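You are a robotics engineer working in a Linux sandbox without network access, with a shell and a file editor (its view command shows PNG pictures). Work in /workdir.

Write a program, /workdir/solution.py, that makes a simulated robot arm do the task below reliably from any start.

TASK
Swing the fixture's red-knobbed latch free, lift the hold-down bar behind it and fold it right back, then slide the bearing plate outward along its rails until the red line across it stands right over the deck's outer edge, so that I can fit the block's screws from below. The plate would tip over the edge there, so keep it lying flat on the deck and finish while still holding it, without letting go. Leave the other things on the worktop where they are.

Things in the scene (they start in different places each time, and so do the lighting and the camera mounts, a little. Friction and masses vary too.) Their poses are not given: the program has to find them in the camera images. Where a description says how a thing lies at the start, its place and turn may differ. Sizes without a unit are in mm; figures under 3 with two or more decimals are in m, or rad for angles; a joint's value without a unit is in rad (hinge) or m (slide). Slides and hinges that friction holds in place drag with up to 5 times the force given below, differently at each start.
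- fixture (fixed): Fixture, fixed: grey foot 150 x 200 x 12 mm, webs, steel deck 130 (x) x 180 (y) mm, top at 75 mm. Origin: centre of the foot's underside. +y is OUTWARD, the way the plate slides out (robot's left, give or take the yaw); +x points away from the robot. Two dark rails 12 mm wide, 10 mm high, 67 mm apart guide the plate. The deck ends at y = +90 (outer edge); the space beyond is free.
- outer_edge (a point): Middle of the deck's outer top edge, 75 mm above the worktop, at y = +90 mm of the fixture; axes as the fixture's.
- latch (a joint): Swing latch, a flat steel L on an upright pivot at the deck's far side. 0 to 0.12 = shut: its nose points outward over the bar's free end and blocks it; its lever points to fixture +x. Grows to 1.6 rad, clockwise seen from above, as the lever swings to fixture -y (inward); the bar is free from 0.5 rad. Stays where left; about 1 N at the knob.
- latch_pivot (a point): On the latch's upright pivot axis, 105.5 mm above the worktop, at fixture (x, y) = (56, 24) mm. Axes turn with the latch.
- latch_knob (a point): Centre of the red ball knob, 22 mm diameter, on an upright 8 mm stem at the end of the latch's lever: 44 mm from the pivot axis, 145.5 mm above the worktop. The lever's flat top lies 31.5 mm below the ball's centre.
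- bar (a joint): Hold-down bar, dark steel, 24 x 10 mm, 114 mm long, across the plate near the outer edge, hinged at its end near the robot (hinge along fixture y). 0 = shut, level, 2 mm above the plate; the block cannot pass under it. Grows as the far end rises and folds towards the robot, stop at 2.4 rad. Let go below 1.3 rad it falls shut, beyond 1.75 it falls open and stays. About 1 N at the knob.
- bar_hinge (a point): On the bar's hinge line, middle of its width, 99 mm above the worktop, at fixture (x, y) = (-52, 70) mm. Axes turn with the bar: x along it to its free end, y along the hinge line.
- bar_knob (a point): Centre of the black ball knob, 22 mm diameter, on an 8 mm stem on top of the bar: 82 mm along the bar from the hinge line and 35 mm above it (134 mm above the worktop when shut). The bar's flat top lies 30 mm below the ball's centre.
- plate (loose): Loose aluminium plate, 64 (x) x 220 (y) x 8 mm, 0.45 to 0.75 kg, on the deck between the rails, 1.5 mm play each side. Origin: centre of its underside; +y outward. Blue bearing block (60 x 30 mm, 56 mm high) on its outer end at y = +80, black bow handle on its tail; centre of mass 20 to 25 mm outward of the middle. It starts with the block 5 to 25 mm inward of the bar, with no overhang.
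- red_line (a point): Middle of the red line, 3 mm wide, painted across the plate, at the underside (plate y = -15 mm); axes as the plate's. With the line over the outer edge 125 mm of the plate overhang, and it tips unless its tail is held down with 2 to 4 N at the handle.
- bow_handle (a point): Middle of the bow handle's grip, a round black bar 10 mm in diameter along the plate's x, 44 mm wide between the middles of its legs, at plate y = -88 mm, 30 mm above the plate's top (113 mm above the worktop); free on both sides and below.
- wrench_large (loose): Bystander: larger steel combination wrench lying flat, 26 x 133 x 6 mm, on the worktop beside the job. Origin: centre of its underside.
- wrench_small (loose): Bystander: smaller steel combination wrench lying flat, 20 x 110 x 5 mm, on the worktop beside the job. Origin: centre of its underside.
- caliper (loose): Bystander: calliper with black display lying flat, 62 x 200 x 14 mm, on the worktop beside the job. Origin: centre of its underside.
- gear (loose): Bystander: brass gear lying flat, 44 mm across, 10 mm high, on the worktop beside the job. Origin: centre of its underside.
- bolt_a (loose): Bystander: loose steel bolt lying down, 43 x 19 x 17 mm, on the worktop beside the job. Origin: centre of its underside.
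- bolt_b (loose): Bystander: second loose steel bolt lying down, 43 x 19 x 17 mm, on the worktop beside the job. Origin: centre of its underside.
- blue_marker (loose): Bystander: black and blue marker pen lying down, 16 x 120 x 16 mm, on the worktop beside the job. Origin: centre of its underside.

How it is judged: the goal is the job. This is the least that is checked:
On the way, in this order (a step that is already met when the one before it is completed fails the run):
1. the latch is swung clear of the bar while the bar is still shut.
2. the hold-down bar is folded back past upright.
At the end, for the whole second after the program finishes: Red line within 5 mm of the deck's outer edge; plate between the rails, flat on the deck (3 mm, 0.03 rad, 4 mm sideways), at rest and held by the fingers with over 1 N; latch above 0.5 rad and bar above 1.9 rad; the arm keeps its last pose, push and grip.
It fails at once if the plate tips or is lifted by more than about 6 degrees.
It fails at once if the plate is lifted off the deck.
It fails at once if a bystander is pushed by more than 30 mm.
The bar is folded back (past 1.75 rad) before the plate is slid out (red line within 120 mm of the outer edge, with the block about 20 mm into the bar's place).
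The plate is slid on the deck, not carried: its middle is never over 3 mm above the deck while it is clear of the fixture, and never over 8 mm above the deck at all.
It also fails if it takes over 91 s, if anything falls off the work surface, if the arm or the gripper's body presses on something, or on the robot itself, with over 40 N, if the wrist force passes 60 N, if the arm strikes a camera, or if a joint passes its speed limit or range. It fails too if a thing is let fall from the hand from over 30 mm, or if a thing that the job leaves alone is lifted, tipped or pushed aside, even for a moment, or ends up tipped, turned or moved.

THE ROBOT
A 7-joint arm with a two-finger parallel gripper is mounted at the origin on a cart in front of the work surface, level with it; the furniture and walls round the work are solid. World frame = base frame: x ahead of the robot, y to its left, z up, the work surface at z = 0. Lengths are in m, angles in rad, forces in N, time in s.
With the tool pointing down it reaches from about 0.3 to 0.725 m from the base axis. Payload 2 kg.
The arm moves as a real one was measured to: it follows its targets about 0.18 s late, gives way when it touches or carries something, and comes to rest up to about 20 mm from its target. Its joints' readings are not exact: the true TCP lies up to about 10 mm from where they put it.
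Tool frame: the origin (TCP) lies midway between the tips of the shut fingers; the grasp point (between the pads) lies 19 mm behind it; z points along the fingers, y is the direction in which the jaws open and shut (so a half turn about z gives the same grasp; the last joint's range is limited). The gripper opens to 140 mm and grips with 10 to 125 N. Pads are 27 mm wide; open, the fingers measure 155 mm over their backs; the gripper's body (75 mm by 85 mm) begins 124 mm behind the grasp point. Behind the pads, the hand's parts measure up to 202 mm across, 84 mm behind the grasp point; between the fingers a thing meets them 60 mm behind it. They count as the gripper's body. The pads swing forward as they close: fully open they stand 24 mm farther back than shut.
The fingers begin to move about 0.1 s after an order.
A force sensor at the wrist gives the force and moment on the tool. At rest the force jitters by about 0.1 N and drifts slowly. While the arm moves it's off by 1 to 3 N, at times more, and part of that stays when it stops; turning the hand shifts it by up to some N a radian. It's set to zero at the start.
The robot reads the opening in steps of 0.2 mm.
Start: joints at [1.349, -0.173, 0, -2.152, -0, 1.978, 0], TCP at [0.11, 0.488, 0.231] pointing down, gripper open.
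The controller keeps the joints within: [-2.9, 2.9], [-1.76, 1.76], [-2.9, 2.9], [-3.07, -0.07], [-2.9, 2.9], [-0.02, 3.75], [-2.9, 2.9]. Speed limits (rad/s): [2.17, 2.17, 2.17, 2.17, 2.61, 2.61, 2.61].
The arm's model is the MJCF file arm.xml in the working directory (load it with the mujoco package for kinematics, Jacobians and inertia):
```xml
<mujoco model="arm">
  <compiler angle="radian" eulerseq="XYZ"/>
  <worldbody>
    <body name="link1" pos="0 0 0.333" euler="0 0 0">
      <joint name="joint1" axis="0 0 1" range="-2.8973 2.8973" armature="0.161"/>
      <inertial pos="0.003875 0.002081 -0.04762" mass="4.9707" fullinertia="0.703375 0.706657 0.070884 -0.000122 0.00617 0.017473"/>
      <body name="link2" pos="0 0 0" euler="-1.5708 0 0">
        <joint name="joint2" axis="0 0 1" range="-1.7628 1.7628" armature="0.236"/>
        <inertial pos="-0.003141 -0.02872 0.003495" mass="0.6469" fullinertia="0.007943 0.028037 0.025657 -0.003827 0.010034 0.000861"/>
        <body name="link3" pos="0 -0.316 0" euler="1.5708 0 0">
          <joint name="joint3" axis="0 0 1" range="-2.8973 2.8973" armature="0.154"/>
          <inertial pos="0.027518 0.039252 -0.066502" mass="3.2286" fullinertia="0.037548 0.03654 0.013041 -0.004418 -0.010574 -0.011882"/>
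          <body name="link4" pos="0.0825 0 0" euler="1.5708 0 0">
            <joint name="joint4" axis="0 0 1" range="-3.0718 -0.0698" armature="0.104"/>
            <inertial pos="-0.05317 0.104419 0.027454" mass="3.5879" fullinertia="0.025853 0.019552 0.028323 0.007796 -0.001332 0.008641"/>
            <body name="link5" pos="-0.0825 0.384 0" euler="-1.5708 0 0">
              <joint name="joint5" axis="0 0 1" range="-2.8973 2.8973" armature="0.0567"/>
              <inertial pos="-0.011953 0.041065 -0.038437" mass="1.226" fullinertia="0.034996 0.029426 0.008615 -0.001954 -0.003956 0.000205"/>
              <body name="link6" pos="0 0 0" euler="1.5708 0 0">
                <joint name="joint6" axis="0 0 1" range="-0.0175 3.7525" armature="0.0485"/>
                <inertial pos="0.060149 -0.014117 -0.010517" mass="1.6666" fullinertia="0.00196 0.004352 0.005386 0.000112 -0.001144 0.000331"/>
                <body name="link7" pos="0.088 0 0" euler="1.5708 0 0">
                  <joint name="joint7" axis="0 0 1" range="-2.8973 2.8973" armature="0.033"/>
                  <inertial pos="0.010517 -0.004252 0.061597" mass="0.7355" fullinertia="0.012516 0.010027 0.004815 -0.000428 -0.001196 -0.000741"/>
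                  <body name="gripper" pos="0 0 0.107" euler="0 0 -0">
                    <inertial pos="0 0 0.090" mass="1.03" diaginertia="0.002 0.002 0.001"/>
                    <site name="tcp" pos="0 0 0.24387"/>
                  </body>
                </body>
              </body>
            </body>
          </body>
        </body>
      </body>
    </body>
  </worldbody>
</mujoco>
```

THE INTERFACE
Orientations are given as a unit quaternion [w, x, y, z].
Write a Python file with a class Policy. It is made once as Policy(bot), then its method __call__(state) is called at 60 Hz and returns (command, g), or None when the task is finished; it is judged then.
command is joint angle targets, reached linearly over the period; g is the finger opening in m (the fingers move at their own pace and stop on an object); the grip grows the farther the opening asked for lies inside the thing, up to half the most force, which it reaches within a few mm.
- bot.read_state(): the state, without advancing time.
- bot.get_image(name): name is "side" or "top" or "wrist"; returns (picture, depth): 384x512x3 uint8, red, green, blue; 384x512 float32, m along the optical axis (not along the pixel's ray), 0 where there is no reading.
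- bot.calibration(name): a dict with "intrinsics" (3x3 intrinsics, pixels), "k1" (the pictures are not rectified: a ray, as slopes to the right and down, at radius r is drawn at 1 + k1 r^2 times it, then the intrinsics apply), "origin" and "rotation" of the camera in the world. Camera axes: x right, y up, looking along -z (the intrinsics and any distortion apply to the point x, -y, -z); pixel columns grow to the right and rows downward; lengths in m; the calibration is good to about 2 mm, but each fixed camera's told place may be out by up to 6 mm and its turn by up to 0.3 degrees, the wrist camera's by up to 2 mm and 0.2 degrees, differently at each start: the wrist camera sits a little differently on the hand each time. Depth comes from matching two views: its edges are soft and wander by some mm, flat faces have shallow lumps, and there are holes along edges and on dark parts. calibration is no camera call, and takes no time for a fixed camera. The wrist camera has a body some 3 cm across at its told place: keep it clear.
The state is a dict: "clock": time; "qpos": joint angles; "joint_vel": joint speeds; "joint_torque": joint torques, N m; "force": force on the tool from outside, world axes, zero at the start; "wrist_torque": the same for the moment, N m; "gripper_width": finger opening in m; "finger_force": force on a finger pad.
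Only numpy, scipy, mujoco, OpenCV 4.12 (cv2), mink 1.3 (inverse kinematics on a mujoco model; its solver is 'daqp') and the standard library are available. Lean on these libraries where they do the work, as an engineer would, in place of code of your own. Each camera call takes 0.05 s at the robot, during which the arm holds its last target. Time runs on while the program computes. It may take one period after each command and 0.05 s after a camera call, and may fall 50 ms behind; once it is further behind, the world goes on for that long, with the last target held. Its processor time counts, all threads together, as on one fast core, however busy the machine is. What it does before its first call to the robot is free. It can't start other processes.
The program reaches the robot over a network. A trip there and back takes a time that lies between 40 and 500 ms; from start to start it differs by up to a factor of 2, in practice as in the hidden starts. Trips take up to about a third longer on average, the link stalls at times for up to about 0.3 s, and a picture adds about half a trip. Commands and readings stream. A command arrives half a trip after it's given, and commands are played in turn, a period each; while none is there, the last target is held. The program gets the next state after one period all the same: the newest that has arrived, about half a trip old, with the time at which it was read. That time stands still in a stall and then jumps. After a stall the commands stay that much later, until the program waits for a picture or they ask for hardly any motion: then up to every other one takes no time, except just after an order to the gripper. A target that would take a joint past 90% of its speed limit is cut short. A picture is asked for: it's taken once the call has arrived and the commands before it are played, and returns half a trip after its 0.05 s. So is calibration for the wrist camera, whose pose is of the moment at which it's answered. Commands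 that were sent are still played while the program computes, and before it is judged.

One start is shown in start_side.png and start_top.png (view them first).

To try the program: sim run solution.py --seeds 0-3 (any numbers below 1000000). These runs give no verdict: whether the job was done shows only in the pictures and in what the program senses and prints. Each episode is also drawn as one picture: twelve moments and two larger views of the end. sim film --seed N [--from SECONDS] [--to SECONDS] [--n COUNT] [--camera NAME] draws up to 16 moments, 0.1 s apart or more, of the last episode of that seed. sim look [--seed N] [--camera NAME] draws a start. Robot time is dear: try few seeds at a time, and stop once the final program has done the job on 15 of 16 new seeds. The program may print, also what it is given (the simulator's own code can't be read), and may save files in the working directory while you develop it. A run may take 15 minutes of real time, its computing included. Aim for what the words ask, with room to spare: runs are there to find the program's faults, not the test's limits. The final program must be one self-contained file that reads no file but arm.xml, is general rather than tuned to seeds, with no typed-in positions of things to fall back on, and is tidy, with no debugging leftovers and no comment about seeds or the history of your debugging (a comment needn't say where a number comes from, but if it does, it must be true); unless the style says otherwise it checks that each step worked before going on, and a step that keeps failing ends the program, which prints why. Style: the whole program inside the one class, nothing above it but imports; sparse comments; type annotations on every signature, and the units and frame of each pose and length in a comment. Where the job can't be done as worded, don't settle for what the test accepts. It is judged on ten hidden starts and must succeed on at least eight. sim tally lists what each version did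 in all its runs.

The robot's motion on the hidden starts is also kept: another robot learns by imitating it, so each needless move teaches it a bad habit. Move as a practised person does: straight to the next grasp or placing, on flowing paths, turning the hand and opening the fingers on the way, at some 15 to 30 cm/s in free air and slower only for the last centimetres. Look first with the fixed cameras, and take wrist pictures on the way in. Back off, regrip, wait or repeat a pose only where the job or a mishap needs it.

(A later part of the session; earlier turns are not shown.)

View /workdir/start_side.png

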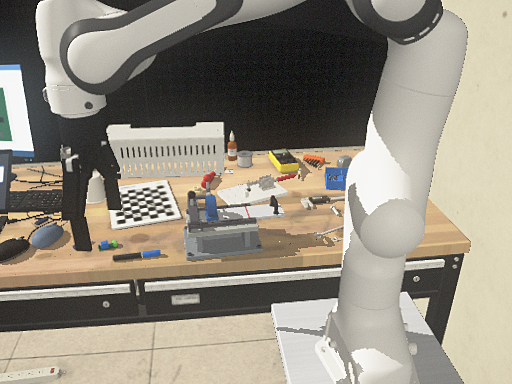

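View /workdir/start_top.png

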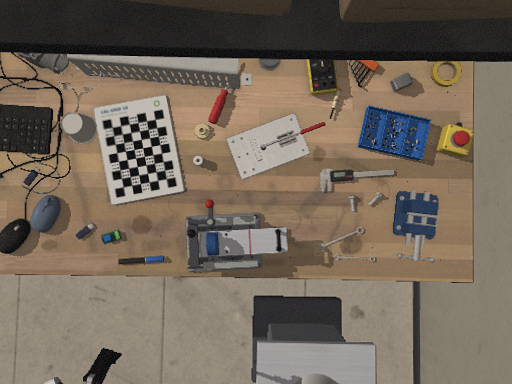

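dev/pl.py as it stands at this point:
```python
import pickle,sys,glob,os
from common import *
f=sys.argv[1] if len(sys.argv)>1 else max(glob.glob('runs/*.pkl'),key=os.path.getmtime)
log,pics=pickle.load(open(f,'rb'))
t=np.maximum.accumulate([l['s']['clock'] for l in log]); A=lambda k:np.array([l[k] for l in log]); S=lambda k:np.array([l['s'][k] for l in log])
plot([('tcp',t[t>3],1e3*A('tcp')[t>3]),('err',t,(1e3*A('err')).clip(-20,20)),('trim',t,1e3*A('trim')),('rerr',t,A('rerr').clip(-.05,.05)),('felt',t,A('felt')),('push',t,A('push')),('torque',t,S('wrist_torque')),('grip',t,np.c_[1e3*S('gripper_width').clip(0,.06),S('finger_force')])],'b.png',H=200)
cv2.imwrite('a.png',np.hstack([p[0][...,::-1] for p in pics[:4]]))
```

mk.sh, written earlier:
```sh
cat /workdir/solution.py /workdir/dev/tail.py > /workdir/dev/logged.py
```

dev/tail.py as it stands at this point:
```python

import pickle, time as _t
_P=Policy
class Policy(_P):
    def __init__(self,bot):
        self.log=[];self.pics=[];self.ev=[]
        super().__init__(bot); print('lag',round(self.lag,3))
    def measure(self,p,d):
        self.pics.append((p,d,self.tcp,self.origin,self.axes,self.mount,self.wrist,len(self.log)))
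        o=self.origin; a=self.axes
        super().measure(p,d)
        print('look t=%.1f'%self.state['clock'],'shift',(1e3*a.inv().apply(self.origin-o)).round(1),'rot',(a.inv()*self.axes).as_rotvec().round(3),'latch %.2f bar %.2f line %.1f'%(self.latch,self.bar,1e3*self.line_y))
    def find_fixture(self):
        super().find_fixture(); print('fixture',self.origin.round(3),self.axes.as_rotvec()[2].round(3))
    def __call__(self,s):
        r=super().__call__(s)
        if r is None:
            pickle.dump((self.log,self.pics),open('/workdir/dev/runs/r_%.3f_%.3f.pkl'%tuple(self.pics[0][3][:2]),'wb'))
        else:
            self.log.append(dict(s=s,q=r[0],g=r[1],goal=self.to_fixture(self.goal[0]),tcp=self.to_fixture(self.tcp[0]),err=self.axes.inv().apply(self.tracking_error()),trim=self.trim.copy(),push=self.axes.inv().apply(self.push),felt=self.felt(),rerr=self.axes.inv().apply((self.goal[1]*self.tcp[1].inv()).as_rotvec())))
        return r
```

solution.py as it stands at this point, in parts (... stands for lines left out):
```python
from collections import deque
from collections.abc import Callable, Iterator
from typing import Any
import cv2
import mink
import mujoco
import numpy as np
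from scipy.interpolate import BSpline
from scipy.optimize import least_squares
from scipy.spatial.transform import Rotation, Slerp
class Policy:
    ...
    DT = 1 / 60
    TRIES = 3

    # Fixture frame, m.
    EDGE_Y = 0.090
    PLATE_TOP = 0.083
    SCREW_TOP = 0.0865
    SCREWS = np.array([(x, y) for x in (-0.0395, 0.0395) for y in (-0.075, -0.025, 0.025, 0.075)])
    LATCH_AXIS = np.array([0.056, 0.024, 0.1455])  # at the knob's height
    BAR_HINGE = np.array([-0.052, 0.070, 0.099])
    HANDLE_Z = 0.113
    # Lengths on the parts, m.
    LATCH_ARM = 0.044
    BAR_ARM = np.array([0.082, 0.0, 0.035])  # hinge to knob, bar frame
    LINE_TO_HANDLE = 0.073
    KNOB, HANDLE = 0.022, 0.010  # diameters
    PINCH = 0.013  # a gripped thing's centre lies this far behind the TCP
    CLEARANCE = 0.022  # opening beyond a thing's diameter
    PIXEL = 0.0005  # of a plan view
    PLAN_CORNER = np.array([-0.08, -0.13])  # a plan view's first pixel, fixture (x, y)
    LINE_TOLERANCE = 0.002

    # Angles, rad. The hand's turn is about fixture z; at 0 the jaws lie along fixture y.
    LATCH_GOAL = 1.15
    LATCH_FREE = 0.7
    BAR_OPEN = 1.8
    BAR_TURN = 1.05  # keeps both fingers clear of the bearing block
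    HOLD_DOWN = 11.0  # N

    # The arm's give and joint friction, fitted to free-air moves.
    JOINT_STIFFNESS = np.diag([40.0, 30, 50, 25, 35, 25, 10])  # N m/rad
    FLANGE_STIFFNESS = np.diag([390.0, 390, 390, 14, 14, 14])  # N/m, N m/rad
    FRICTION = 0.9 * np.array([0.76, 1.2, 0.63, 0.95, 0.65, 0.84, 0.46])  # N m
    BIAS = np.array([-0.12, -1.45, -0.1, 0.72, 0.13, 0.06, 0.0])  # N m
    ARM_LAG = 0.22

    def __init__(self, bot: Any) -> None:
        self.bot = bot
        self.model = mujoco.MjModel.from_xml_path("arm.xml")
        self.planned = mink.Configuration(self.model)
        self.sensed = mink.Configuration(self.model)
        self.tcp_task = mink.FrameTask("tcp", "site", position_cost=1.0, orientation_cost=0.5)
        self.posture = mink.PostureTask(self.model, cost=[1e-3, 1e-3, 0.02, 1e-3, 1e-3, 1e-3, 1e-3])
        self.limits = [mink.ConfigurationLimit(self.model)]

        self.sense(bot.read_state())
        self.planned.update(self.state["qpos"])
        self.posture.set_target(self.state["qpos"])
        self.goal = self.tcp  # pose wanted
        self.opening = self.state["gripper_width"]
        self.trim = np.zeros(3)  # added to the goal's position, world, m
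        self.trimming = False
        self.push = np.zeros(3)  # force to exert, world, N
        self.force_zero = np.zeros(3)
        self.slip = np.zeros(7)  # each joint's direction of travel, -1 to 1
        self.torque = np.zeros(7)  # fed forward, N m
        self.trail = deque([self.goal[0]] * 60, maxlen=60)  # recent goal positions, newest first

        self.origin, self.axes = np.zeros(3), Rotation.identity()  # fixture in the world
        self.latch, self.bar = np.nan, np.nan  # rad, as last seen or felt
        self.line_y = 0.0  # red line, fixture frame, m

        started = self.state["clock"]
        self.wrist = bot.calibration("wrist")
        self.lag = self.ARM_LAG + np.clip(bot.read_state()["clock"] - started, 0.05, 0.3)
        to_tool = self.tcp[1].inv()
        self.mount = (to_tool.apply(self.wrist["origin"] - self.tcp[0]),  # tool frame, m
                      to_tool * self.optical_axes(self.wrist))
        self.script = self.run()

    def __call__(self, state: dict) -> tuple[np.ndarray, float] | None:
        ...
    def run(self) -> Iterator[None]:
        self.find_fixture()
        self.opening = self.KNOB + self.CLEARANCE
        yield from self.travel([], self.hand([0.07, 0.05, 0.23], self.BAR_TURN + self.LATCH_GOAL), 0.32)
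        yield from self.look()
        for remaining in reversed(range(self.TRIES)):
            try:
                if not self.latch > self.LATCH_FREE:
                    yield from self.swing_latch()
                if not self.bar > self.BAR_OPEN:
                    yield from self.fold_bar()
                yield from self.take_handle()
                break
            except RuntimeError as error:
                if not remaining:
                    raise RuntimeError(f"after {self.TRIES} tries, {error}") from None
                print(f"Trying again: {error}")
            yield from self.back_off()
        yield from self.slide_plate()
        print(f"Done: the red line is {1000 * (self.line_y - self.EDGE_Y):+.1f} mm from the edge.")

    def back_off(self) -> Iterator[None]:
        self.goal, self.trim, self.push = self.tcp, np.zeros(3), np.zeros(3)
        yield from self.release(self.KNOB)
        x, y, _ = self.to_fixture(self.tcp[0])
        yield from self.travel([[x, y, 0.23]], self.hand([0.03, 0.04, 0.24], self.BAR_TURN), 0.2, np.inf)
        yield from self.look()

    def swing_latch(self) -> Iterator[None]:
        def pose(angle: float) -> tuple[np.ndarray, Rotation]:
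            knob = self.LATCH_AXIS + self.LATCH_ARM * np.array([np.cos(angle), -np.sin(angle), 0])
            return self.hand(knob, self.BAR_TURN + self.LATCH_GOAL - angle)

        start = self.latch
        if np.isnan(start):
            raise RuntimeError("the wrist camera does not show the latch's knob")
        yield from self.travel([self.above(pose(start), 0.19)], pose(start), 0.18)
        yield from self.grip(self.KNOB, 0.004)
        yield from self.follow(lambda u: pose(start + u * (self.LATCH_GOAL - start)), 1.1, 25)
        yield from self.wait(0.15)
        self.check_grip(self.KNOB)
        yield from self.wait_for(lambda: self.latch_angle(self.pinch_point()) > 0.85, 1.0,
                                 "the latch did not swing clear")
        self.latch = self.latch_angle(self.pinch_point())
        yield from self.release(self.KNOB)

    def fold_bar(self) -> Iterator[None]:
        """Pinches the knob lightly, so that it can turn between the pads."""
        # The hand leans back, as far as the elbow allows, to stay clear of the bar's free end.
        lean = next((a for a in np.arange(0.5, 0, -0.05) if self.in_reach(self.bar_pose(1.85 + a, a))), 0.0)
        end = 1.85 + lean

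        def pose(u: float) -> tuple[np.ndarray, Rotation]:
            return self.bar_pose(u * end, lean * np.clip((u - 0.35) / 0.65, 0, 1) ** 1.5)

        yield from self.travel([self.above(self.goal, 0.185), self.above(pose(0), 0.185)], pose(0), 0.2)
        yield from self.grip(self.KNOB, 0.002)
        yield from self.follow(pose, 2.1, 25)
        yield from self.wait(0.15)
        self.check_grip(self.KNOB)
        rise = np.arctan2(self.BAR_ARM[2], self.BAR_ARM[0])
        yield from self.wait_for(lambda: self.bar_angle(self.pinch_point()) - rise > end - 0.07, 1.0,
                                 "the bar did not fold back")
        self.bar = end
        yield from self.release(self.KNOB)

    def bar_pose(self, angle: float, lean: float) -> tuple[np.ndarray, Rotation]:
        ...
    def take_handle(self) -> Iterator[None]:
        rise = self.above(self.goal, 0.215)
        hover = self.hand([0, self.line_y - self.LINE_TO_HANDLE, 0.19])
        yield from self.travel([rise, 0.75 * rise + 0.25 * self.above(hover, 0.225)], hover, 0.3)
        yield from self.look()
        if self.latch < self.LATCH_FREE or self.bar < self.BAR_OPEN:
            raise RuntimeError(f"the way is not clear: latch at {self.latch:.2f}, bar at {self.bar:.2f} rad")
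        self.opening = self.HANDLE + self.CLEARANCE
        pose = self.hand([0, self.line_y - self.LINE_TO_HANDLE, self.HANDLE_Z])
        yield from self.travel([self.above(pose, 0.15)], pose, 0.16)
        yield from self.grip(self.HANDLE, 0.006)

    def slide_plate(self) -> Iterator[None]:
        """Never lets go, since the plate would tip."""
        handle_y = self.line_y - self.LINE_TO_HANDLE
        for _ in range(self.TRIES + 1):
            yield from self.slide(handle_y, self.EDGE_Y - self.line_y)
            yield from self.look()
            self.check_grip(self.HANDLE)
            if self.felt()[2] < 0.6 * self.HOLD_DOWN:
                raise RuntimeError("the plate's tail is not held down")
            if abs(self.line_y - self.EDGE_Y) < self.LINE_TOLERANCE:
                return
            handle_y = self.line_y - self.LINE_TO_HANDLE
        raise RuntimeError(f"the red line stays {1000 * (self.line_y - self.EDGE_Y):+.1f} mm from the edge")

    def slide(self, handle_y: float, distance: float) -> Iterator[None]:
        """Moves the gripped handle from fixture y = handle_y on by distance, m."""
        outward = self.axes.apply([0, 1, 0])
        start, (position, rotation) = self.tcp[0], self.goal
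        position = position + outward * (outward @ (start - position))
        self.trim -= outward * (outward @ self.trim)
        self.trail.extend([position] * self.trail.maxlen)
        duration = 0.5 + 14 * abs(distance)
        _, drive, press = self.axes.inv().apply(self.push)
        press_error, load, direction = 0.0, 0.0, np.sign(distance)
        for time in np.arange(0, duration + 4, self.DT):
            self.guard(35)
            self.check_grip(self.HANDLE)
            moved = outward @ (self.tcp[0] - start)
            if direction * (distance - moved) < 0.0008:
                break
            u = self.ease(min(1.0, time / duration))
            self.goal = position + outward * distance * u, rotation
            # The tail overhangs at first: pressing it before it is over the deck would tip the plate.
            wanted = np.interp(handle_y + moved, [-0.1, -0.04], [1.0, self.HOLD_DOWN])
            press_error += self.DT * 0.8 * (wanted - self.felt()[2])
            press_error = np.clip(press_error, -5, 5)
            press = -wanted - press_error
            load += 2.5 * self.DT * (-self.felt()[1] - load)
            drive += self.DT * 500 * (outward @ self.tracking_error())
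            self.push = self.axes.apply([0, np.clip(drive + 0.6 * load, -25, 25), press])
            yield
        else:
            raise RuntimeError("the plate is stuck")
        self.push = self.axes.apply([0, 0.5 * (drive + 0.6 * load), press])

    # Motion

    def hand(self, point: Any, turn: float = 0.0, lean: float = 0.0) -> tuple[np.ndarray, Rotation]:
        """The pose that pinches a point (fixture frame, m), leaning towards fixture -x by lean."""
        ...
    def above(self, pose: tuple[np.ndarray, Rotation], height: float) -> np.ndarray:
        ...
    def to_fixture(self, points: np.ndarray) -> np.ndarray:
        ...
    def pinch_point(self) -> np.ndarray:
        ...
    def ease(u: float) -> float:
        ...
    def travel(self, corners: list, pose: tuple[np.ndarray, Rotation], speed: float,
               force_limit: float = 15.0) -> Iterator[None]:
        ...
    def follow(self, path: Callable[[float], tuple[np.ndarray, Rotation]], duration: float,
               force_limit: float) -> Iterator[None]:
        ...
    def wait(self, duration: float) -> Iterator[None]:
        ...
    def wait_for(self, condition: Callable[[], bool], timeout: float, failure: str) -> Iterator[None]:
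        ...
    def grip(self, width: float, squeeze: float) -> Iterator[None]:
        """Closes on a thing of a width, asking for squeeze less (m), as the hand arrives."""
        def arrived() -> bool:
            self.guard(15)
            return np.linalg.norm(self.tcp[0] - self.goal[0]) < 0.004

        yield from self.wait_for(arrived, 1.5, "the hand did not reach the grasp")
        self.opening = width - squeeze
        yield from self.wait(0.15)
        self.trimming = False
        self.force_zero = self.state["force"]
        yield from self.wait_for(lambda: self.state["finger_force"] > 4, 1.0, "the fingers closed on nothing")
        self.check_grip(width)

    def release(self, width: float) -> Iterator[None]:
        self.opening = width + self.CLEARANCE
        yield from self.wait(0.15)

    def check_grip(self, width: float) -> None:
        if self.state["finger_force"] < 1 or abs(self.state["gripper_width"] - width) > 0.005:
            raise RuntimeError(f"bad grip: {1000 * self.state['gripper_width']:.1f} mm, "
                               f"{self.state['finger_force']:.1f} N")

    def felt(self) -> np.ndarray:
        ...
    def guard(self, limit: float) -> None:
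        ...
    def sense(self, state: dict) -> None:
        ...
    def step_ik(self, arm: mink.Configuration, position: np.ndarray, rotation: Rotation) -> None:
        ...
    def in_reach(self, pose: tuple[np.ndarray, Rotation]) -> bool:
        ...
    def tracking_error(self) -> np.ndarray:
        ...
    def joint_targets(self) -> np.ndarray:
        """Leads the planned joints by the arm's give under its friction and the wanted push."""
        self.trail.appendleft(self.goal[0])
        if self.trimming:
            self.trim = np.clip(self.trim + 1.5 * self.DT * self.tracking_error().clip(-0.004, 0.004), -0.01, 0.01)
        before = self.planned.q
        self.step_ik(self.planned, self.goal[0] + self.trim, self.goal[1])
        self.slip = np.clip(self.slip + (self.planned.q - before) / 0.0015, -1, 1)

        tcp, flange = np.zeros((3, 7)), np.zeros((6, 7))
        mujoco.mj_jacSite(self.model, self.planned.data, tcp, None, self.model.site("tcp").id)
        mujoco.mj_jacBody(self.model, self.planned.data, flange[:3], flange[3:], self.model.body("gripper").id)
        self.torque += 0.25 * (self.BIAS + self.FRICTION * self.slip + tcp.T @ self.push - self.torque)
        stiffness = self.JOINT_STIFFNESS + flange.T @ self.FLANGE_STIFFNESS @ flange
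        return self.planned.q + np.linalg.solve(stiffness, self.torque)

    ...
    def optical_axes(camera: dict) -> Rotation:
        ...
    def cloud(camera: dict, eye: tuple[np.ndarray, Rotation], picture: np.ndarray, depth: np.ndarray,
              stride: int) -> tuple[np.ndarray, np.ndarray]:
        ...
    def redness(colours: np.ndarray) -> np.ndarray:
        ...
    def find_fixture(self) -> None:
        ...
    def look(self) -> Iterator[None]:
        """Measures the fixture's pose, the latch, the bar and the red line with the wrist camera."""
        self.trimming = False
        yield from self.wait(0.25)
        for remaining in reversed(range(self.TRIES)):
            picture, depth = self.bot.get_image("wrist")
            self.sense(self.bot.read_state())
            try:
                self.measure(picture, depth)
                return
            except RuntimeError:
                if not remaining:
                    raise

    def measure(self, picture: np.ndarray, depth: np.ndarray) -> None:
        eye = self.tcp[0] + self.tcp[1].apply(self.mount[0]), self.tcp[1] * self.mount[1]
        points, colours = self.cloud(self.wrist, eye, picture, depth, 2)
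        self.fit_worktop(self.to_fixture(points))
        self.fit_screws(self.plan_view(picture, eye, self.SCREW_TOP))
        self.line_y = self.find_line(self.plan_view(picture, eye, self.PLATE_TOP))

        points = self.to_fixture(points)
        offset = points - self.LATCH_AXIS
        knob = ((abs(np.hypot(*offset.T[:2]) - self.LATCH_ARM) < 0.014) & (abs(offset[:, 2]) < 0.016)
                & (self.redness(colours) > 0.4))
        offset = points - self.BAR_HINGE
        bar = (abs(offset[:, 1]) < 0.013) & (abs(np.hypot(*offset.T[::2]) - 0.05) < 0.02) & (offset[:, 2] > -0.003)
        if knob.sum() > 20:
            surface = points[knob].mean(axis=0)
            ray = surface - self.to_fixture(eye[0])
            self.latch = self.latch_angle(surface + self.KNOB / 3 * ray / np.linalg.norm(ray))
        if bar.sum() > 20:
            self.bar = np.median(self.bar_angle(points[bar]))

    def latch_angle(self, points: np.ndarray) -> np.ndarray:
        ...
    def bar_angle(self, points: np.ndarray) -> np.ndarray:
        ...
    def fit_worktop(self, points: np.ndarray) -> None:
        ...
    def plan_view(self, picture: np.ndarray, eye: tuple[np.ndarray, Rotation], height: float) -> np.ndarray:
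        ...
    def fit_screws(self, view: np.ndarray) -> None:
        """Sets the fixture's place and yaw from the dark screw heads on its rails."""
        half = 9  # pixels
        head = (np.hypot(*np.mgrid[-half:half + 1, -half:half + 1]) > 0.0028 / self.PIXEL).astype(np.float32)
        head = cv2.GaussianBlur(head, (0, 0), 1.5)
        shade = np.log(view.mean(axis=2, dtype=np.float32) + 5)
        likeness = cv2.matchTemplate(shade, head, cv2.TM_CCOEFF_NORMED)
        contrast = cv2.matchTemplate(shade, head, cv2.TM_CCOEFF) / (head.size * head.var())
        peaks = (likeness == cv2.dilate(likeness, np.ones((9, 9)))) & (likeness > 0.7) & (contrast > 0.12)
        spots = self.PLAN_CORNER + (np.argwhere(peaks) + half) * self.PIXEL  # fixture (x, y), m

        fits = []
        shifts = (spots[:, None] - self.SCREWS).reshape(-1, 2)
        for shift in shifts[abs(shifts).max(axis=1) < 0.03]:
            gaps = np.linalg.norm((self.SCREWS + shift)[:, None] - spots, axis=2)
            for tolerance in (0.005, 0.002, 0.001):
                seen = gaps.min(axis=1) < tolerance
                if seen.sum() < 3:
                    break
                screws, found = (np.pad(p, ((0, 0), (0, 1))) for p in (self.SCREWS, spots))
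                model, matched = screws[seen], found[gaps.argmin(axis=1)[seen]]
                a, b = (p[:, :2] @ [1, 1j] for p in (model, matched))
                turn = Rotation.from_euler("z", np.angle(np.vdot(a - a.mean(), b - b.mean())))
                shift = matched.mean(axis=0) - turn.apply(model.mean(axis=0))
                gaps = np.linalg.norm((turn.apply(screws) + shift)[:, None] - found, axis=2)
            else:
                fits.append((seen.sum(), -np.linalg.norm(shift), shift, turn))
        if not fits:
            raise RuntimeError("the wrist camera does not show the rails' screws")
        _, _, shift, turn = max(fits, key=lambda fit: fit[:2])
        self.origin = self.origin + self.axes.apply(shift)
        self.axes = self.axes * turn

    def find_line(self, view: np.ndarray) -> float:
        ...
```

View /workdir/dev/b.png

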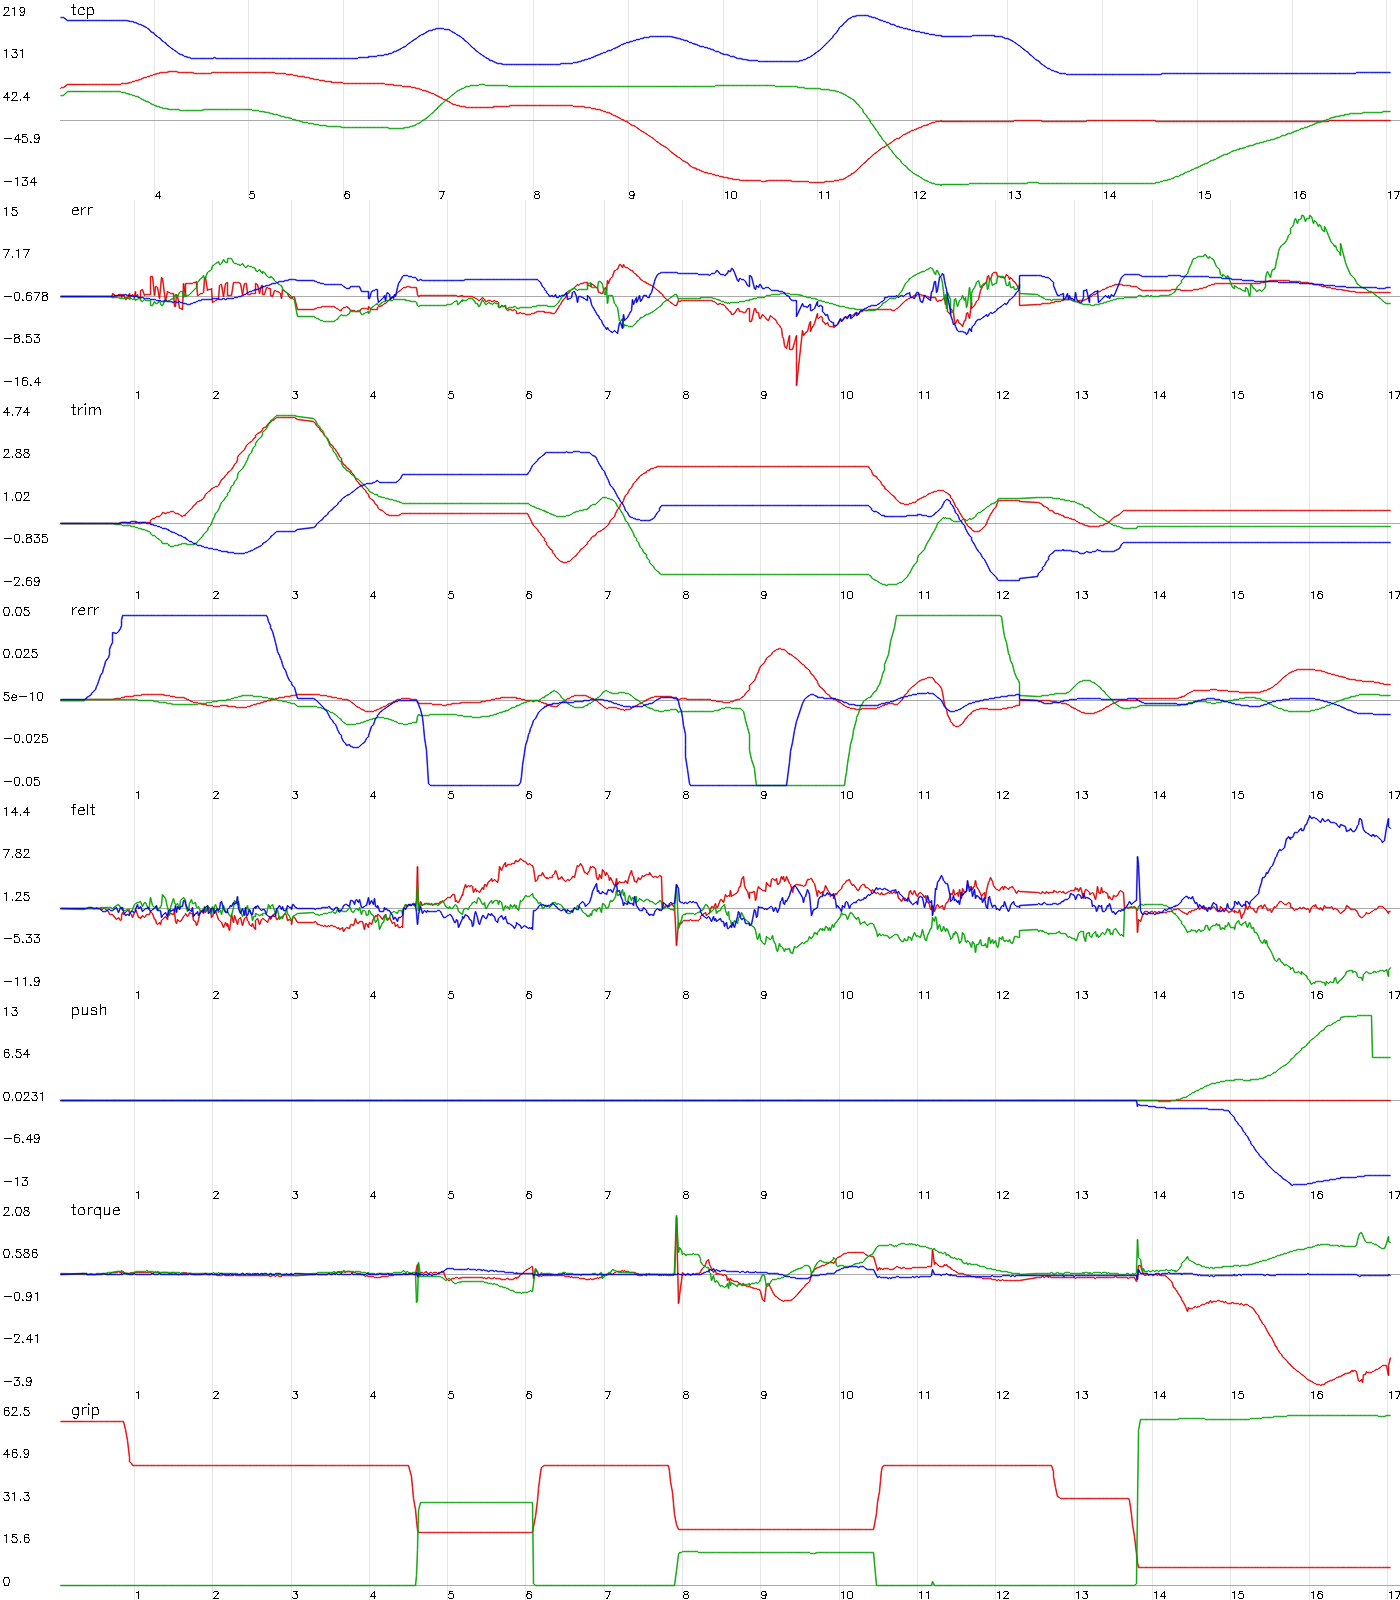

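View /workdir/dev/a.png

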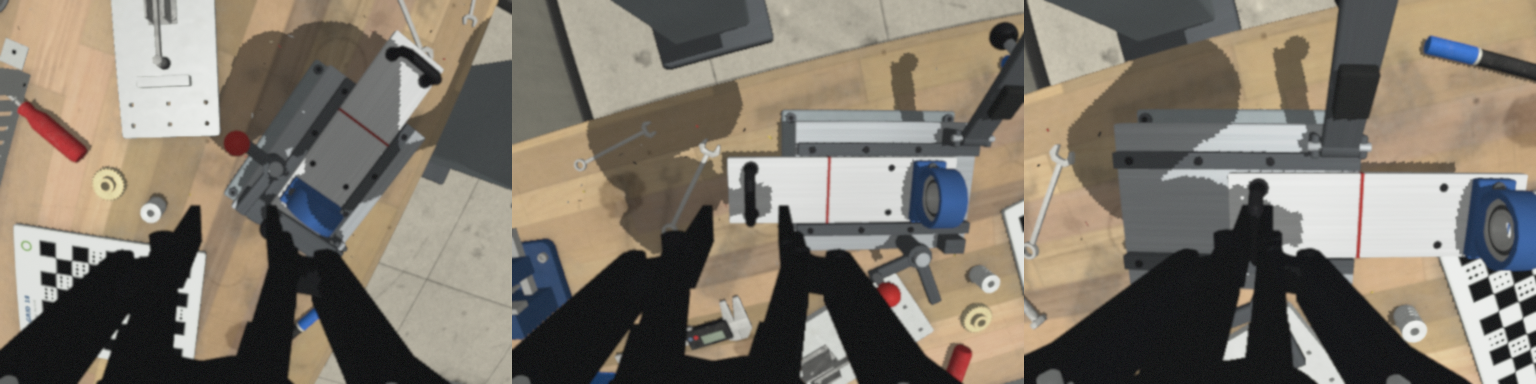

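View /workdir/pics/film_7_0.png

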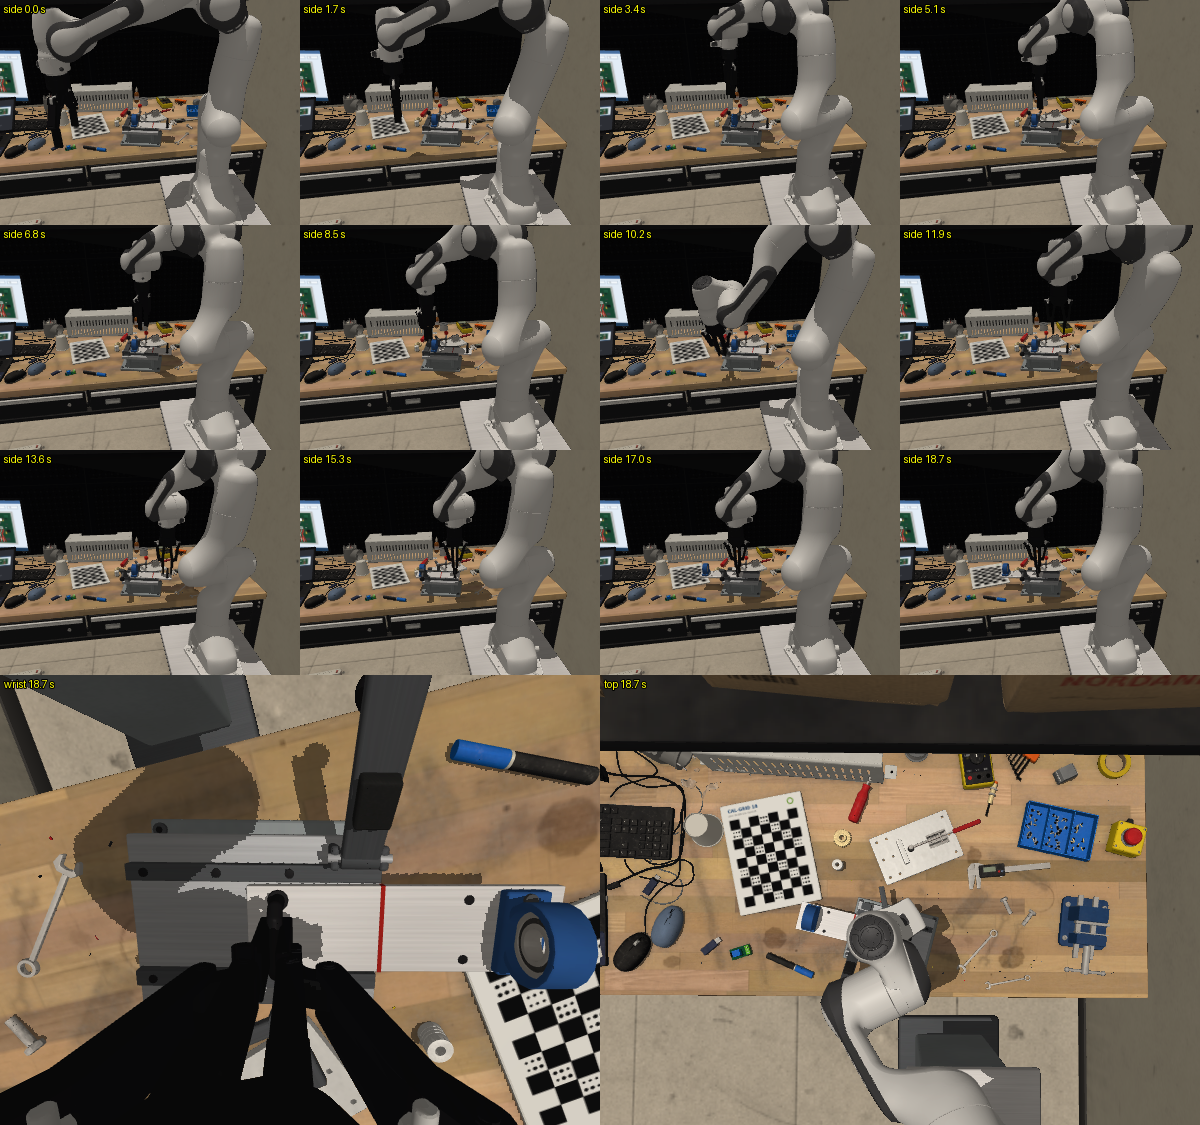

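```bash
cd /workdir; python - <<'E'
s=open('solution.py').read()
def rep(a,b):
    global s
    assert s.count(a)==1,a
    s=s.replace(a,b)
def between(a,b,new):
    global s
    i=s.index(a); j=s.index(b,i); s=s[:i]+new+s[j:]
rep("(-0.075, -0.025, 0.025, 0.075)","(-0.075, -0.025, 0.025)")
rep('''        yield from self.look()
        for remaining in reversed(range(self.TRIES)):
            try:
''','''        for remaining in reversed(range(self.TRIES)):
            try:
                yield from self.look()
''')
between("    def back_off","    def swing_latch",'''    def back_off(self) -> Iterator[None]:
        """Lets go and rises to where the wrist camera sees the whole fixture."""
        self.goal, self.trim = self.tcp, np.zeros(3)
        yield from self.release(self.KNOB + self.CLEARANCE)
        view = self.hand([0.07, 0.03, 0.24], self.BAR_TURN)
        yield from self.travel([self.above(self.goal, 0.24)], view, 0.2, np.inf)
        self.force_zero = self.state["force"]

''')
rep('''        self.latch = self.latch_angle(self.pinch_point())
        yield from self.release(self.KNOB)''','''        self.latch = self.latch_angle(self.pinch_point())
        yield from self.release(self.KNOB + self.CLEARANCE)''')
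rep('''        self.bar = end
        yield from self.release(self.KNOB)''','''        self.bar = end
        yield from self.release(self.KNOB + 2 * self.CLEARANCE)''')
rep('''    def release(self, width: float) -> Iterator[None]:
        self.opening = width + self.CLEARANCE
''','''    def release(self, opening: float) -> Iterator[None]:
        self.opening = opening
''')
rep("rise = self.above(self.goal, 0.215)","rise = self.above(self.goal, 0.225)  # over the folded bar's end")
rep('''hover, 0.3)
        yield from self.look()''','''hover, 0.3)
        self.opening = self.HANDLE + self.CLEARANCE
        yield from self.look()''')
rep('''        self.opening = self.HANDLE + self.CLEARANCE
        pose = self.hand([0, self.line_y''','''        pose = self.hand([0, self.line_y''')
between("    def slide_plate","    # Motion",'''    def slide_plate(self) -> Iterator[None]:
        """Never lets go, since the plate would tip."""
        for _ in range(self.TRIES + 1):
            yield from self.slide(self.EDGE_Y - self.line_y)
            yield from self.look()
            self.check_grip(self.HANDLE)
            if self.felt()[2] < 0.5 * self.HOLD_DOWN or abs(self.plate_tilt) > 0.025:
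                raise RuntimeError(f"the plate is not held flat: {self.felt()[2]:.1f} N, {self.plate_tilt:.3f} rad")
            if abs(self.line_y - self.EDGE_Y) < self.LINE_TOLERANCE:
                return
        raise RuntimeError(f"the red line stays {1000 * (self.line_y - self.EDGE_Y):+.1f} mm from the edge")

    def slide(self, distance: float) -> Iterator[None]:
        """Moves the gripped handle along fixture y by a distance (m), pressing it down."""
        outward = self.axes.apply([0, 1, 0])
        start, (position, rotation) = self.tcp[0], self.goal
        position = position + outward * (outward @ (start - position))
        self.trim -= outward * (outward @ self.trim)
        self.trail.extend([position] * self.trail.maxlen)
        duration, direction = 0.6 + 15 * abs(distance), np.sign(distance)
        catch_up = 0.0  # N
        for time in np.arange(0, duration + 5, self.DT):
            self.guard(35)
            self.check_grip(self.HANDLE)
            moved = outward @ (self.tcp[0] - start)
            if direction * (distance - moved) < 0.0007:
                break
            u = min(1.0, time / duration)
            self.goal = position + outward * distance * u**2 * (6 - 8 * u + 3 * u**2), rotation
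            # The tail overhangs at first: pressing it before it is over the deck would tip the plate.
            press = np.interp(self.line_y - self.LINE_TO_HANDLE + moved, [-0.1, -0.04], [1.0, self.HOLD_DOWN])
            _, drag, support = self.felt()
            self.press_trim = np.clip(self.press_trim + 0.6 * self.DT * (press - support), -4, 4)
            if abs(moved) > 0.003:
                self.drag += 2 * self.DT * (abs(drag) / (self.PLATE_WEIGHT + max(support, 0)) - self.drag)
            catch_up += 400 * self.DT * (outward @ self.tracking_error())
            drive = np.clip(0.85 * direction * self.drag * (self.PLATE_WEIGHT + press) + catch_up, -25, 25)
            self.push = self.axes.apply([0, drive, -press - self.press_trim])
            yield
        else:
            raise RuntimeError("the plate is stuck")
        self.push -= 0.6 * outward * (outward @ self.push)

''')
rep("    HOLD_DOWN = 11.0  # N\n","\n    HOLD_DOWN = 11.0  # N\n    PLATE_WEIGHT = 6.0  # N, mid-range\n")
rep("        self.force_zero = np.zeros(3)\n","        self.force_zero = np.zeros(3)  # world, N\n        self.press_trim = 0.0  # added to the hold-down force, N\n        self.drag = 0.25  # the plate's friction coefficient, refined while it slides\n")
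rep("        self.line_y = 0.0  # red line, fixture frame, m\n","        self.line_y = np.nan  # red line, fixture frame, m\n        self.plate_tilt = np.nan  # along the rails, rad\n        self.screws_found = False\n")
between("        def arrived()","    def release",'''        def arrived() -> bool:
            self.guard(15)
            x, y, z = self.tcp[0] - self.goal[0]
            return np.hypot(x, y) < 0.004 and -0.006 < z < 0.008

        yield from self.wait_for(arrived, 1.5, "the hand did not reach the grasp")
        self.trimming = False
        for self.opening in np.linspace(width + 0.012, width - squeeze, 12):
            yield
        self.force_zero = self.state["force"]
        yield from self.wait_for(lambda: self.state["finger_force"] > 4, 1.0, "the fingers closed on nothing")
        self.check_grip(width)

''')
rep('abs(self.state["gripper_width"] - width) > 0.005','abs(self.state["gripper_width"] - width) > 0.006')
rep('''        if self.trimming:
            self.trim = np.clip(self.trim + 1.5 * self.DT * self.tracking_error().clip(-0.004, 0.004), -0.01, 0.01)
''','''        if self.trimming and np.linalg.norm(self.trail[0] - self.trail[12]) < 0.1 * 12 * self.DT:
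            self.trim = np.clip(self.trim + 1.5 * self.DT * self.tracking_error().clip(-0.004, 0.004), -0.012, 0.012)
''')
between("        spots = self.PLAN_CORNER","        if not fits:",'''        spots = (self.PLAN_CORNER + (np.argwhere(peaks) + half) * self.PIXEL) @ [1, 1j]  # fixture x + iy, m
        screws = self.SCREWS @ [1, 1j]

        reach, fewest = (0.01, 2) if self.screws_found else (0.035, 3)
        fits = []
        shifts = (spots[:, None] - screws).ravel()
        for shift in shifts[abs(shifts) < reach]:
            turn = 1 + 0j
            for tolerance in (0.005, 0.002, 0.001):
                gaps = abs((turn * screws + shift)[:, None] - spots)
                seen = gaps.min(axis=1) < tolerance
                if seen.sum() < fewest:
                    break
                model, found = screws[seen], spots[gaps.argmin(axis=1)[seen]]
                turn = np.exp(1j * np.angle(np.vdot(model - model.mean(), found - found.mean())))
                shift = found.mean() - turn * model.mean()
            else:
                fits.append((seen.sum(), -abs(shift), shift, turn))
''')
rep('''        self.origin = self.origin + self.axes.apply(shift)
        self.axes = self.axes * turn
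''','''        self.origin = self.origin + self.axes.apply([shift.real, shift.imag, 0])
        self.axes = self.axes * Rotation.from_euler("z", np.angle(turn))
        self.screws_found = True
''')
rep('''        points = self.to_fixture(points)
        offset = points - self.LATCH_AXIS
''','''        points = self.to_fixture(points)
        top = (abs(points - [0, self.line_y + 0.01, self.PLATE_TOP]) < [0.022, 0.055, 0.006]).all(axis=1)
        if top.sum() > 20:
            self.plate_tilt = np.polyfit(*points[top].T[1:], 1)[0]
        offset = points - self.LATCH_AXIS
''')
rep('''            raise RuntimeError("the wrist camera does not show the latch's knob")
        yield from self.travel([self.above(pose(start), 0.19)], pose(start), 0.18)''','''            raise RuntimeError("the wrist camera does not show the latch's knob")
        yield from self.travel([self.above(pose(start), 0.195)], pose(start), 0.18)''')
open('solution.py','w').write(s)
t=open('dev/tail.py').read()
t=t.replace("line %.1f'%(self.latch,self.bar,1e3*self.line_y))","line %.1f tilt %.3f'%(self.latch,self.bar,1e3*self.line_y,self.plate_tilt), 'F',self.felt().round(1),'mu %.2f'%self.drag)")
t=t.replace("        if r is None:\n","""        if r is None:
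            L=self.log; ff=np.array([l['s']['finger_force'] for l in L]); g=np.array([l['g'] for l in L]); w=np.array([l['s']['gripper_width'] for l in L])
            bad=[round(L[i]['s']['clock'],2) for i in np.nonzero((ff>.05)&(w>.026))[0]]
            print('open-finger touches',bad[:6],ff[w>.026].max().round(1))
""")
open('dev/tail.py','w').write(t)
E
sh dev/mk.sh; sim run dev/logged.py --seeds 1-3; cd dev; python pl.py
```

View /workdir/dev/b.png

```text
seed 1: ran (24.14 s, 0.12 s of it while the program computed)
  peaks (forces smoothed over 0.04 s; joint_speed as a share of its limit): {'wrist_N': 17.93, 'joint_speed': 0.57}
  printed:
    lag 0.303
    fixture [0.516 0.274 0.   ] 0.025
    look t=3.4 shift [  9.  -10.5   7. ] rot [-0.008 -0.014 -0.009] latch 0.02 bar 0.14 line -74.3 tilt 0.000 F [1.3 2.5 0.1] mu 0.25
    look t=13.5 shift [ 0.8 -2.6 -2.4] rot [-0.002  0.003  0.001] latch 1.07 bar 2.27 line -73.4 tilt -0.001 F [-2.7  1.   0. ] mu 0.25
    look t=18.7 shift [0.2 1.4 1.8] rot [ 0.005 -0.005 -0.004] latch 1.07 bar 2.18 line 87.9 tilt -0.003 F [ 0.5 -6.8 12.9] mu 0.62
    look t=22.7 shift [0.2 0.2 0.1] rot [-0.    -0.    -0.001] latch 1.07 bar 2.18 line 90.7 tilt -0.004 F [ 0.4 -6.2 11.1] mu 0.62
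    Done: the red line is +0.7 mm from the edge.
    open-finger touches [] 0.0
seed 2: ran (23.41 s, 0.08 s of it while the program computed)
  peaks (forces smoothed over 0.04 s; joint_speed as a share of its limit): {'wrist_N': 16.68, 'joint_speed': 0.53}
  printed:
    lag 0.403
    fixture [0.508 0.202 0.   ] -0.025
    look t=3.5 shift [-3.6 -0.6  7.3] rot [-0.012 -0.012 -0.001] latch 0.10 bar 0.13 line -74.7 tilt 0.000 F [0.2 0.6 0.1] mu 0.25
    look t=13.5 shift [ 2.8 -0.4 -2.5] rot [0.002 0.003 0.004] latch 1.12 bar 2.29 line -73.8 tilt -0.000 F [-1.  -0.6 -0.1] mu 0.25
    look t=19.7 shift [-0.4  3.3  1.4] rot [ 0.005 -0.003 -0.003] latch 1.12 bar 2.19 line 86.6 tilt -0.001 F [ 0.6 -6.3 11.4] mu 0.58
    look t=22.0 shift [-0.2 -0.1  0. ] rot [-0.     0.     0.003] latch 1.12 bar 2.18 line 89.7 tilt -0.001 F [ 0.4 -6.7 11.2] mu 0.58
    Done: the red line is -0.3 mm from the edge.
    open-finger touches [] 0.0
seed 3: ran (21.7 s, 0.07 s of it while the program computed)
  peaks (forces smoothed over 0.04 s; joint_speed as a share of its limit): {'wrist_N': 17.64, 'joint_speed': 0.53}
  printed:
    lag 0.27
    fixture [0.436 0.17  0.   ] 0.025
    look t=3.1 shift [ 5.2 -0.6  8.4] rot [-0.01  -0.013  0.013] latch 0.10 bar nan line -68.2 tilt 0.003 F [-1.1  0.2 -0.8] mu 0.25
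    look t=12.7 shift [-0.  -1.2 -2.7] rot [-0.004  0.004 -0.003] latch 1.10 bar 2.03 line -67.8 tilt 0.001 F [-0.4 -0.6  0.4] mu 0.25
    look t=17.5 shift [-0.2  4.   1.7] rot [ 0.006 -0.003  0.002] latch 1.10 bar 1.96 line 92.7 tilt -0.002 F [ 1.  -4.4 13.7] mu 0.57
    look t=20.3 shift [-0.1 -0.6 -0.1] rot [-0.001  0.    -0.001] latch 1.10 bar 1.97 line 91.3 tilt -0.003 F [ 1.1  8.1 10.8] mu 0.57
    Done: the red line is +1.3 mm from the edge.
    open-finger touches [] 0.0
seed 1 drawn, picture: /workdir/pics/film_10_1.png
seed 2 drawn, picture: /workdir/pics/film_10_2.png
seed 3 drawn, picture: /workdir/pics/film_10_3.png
3 run
```

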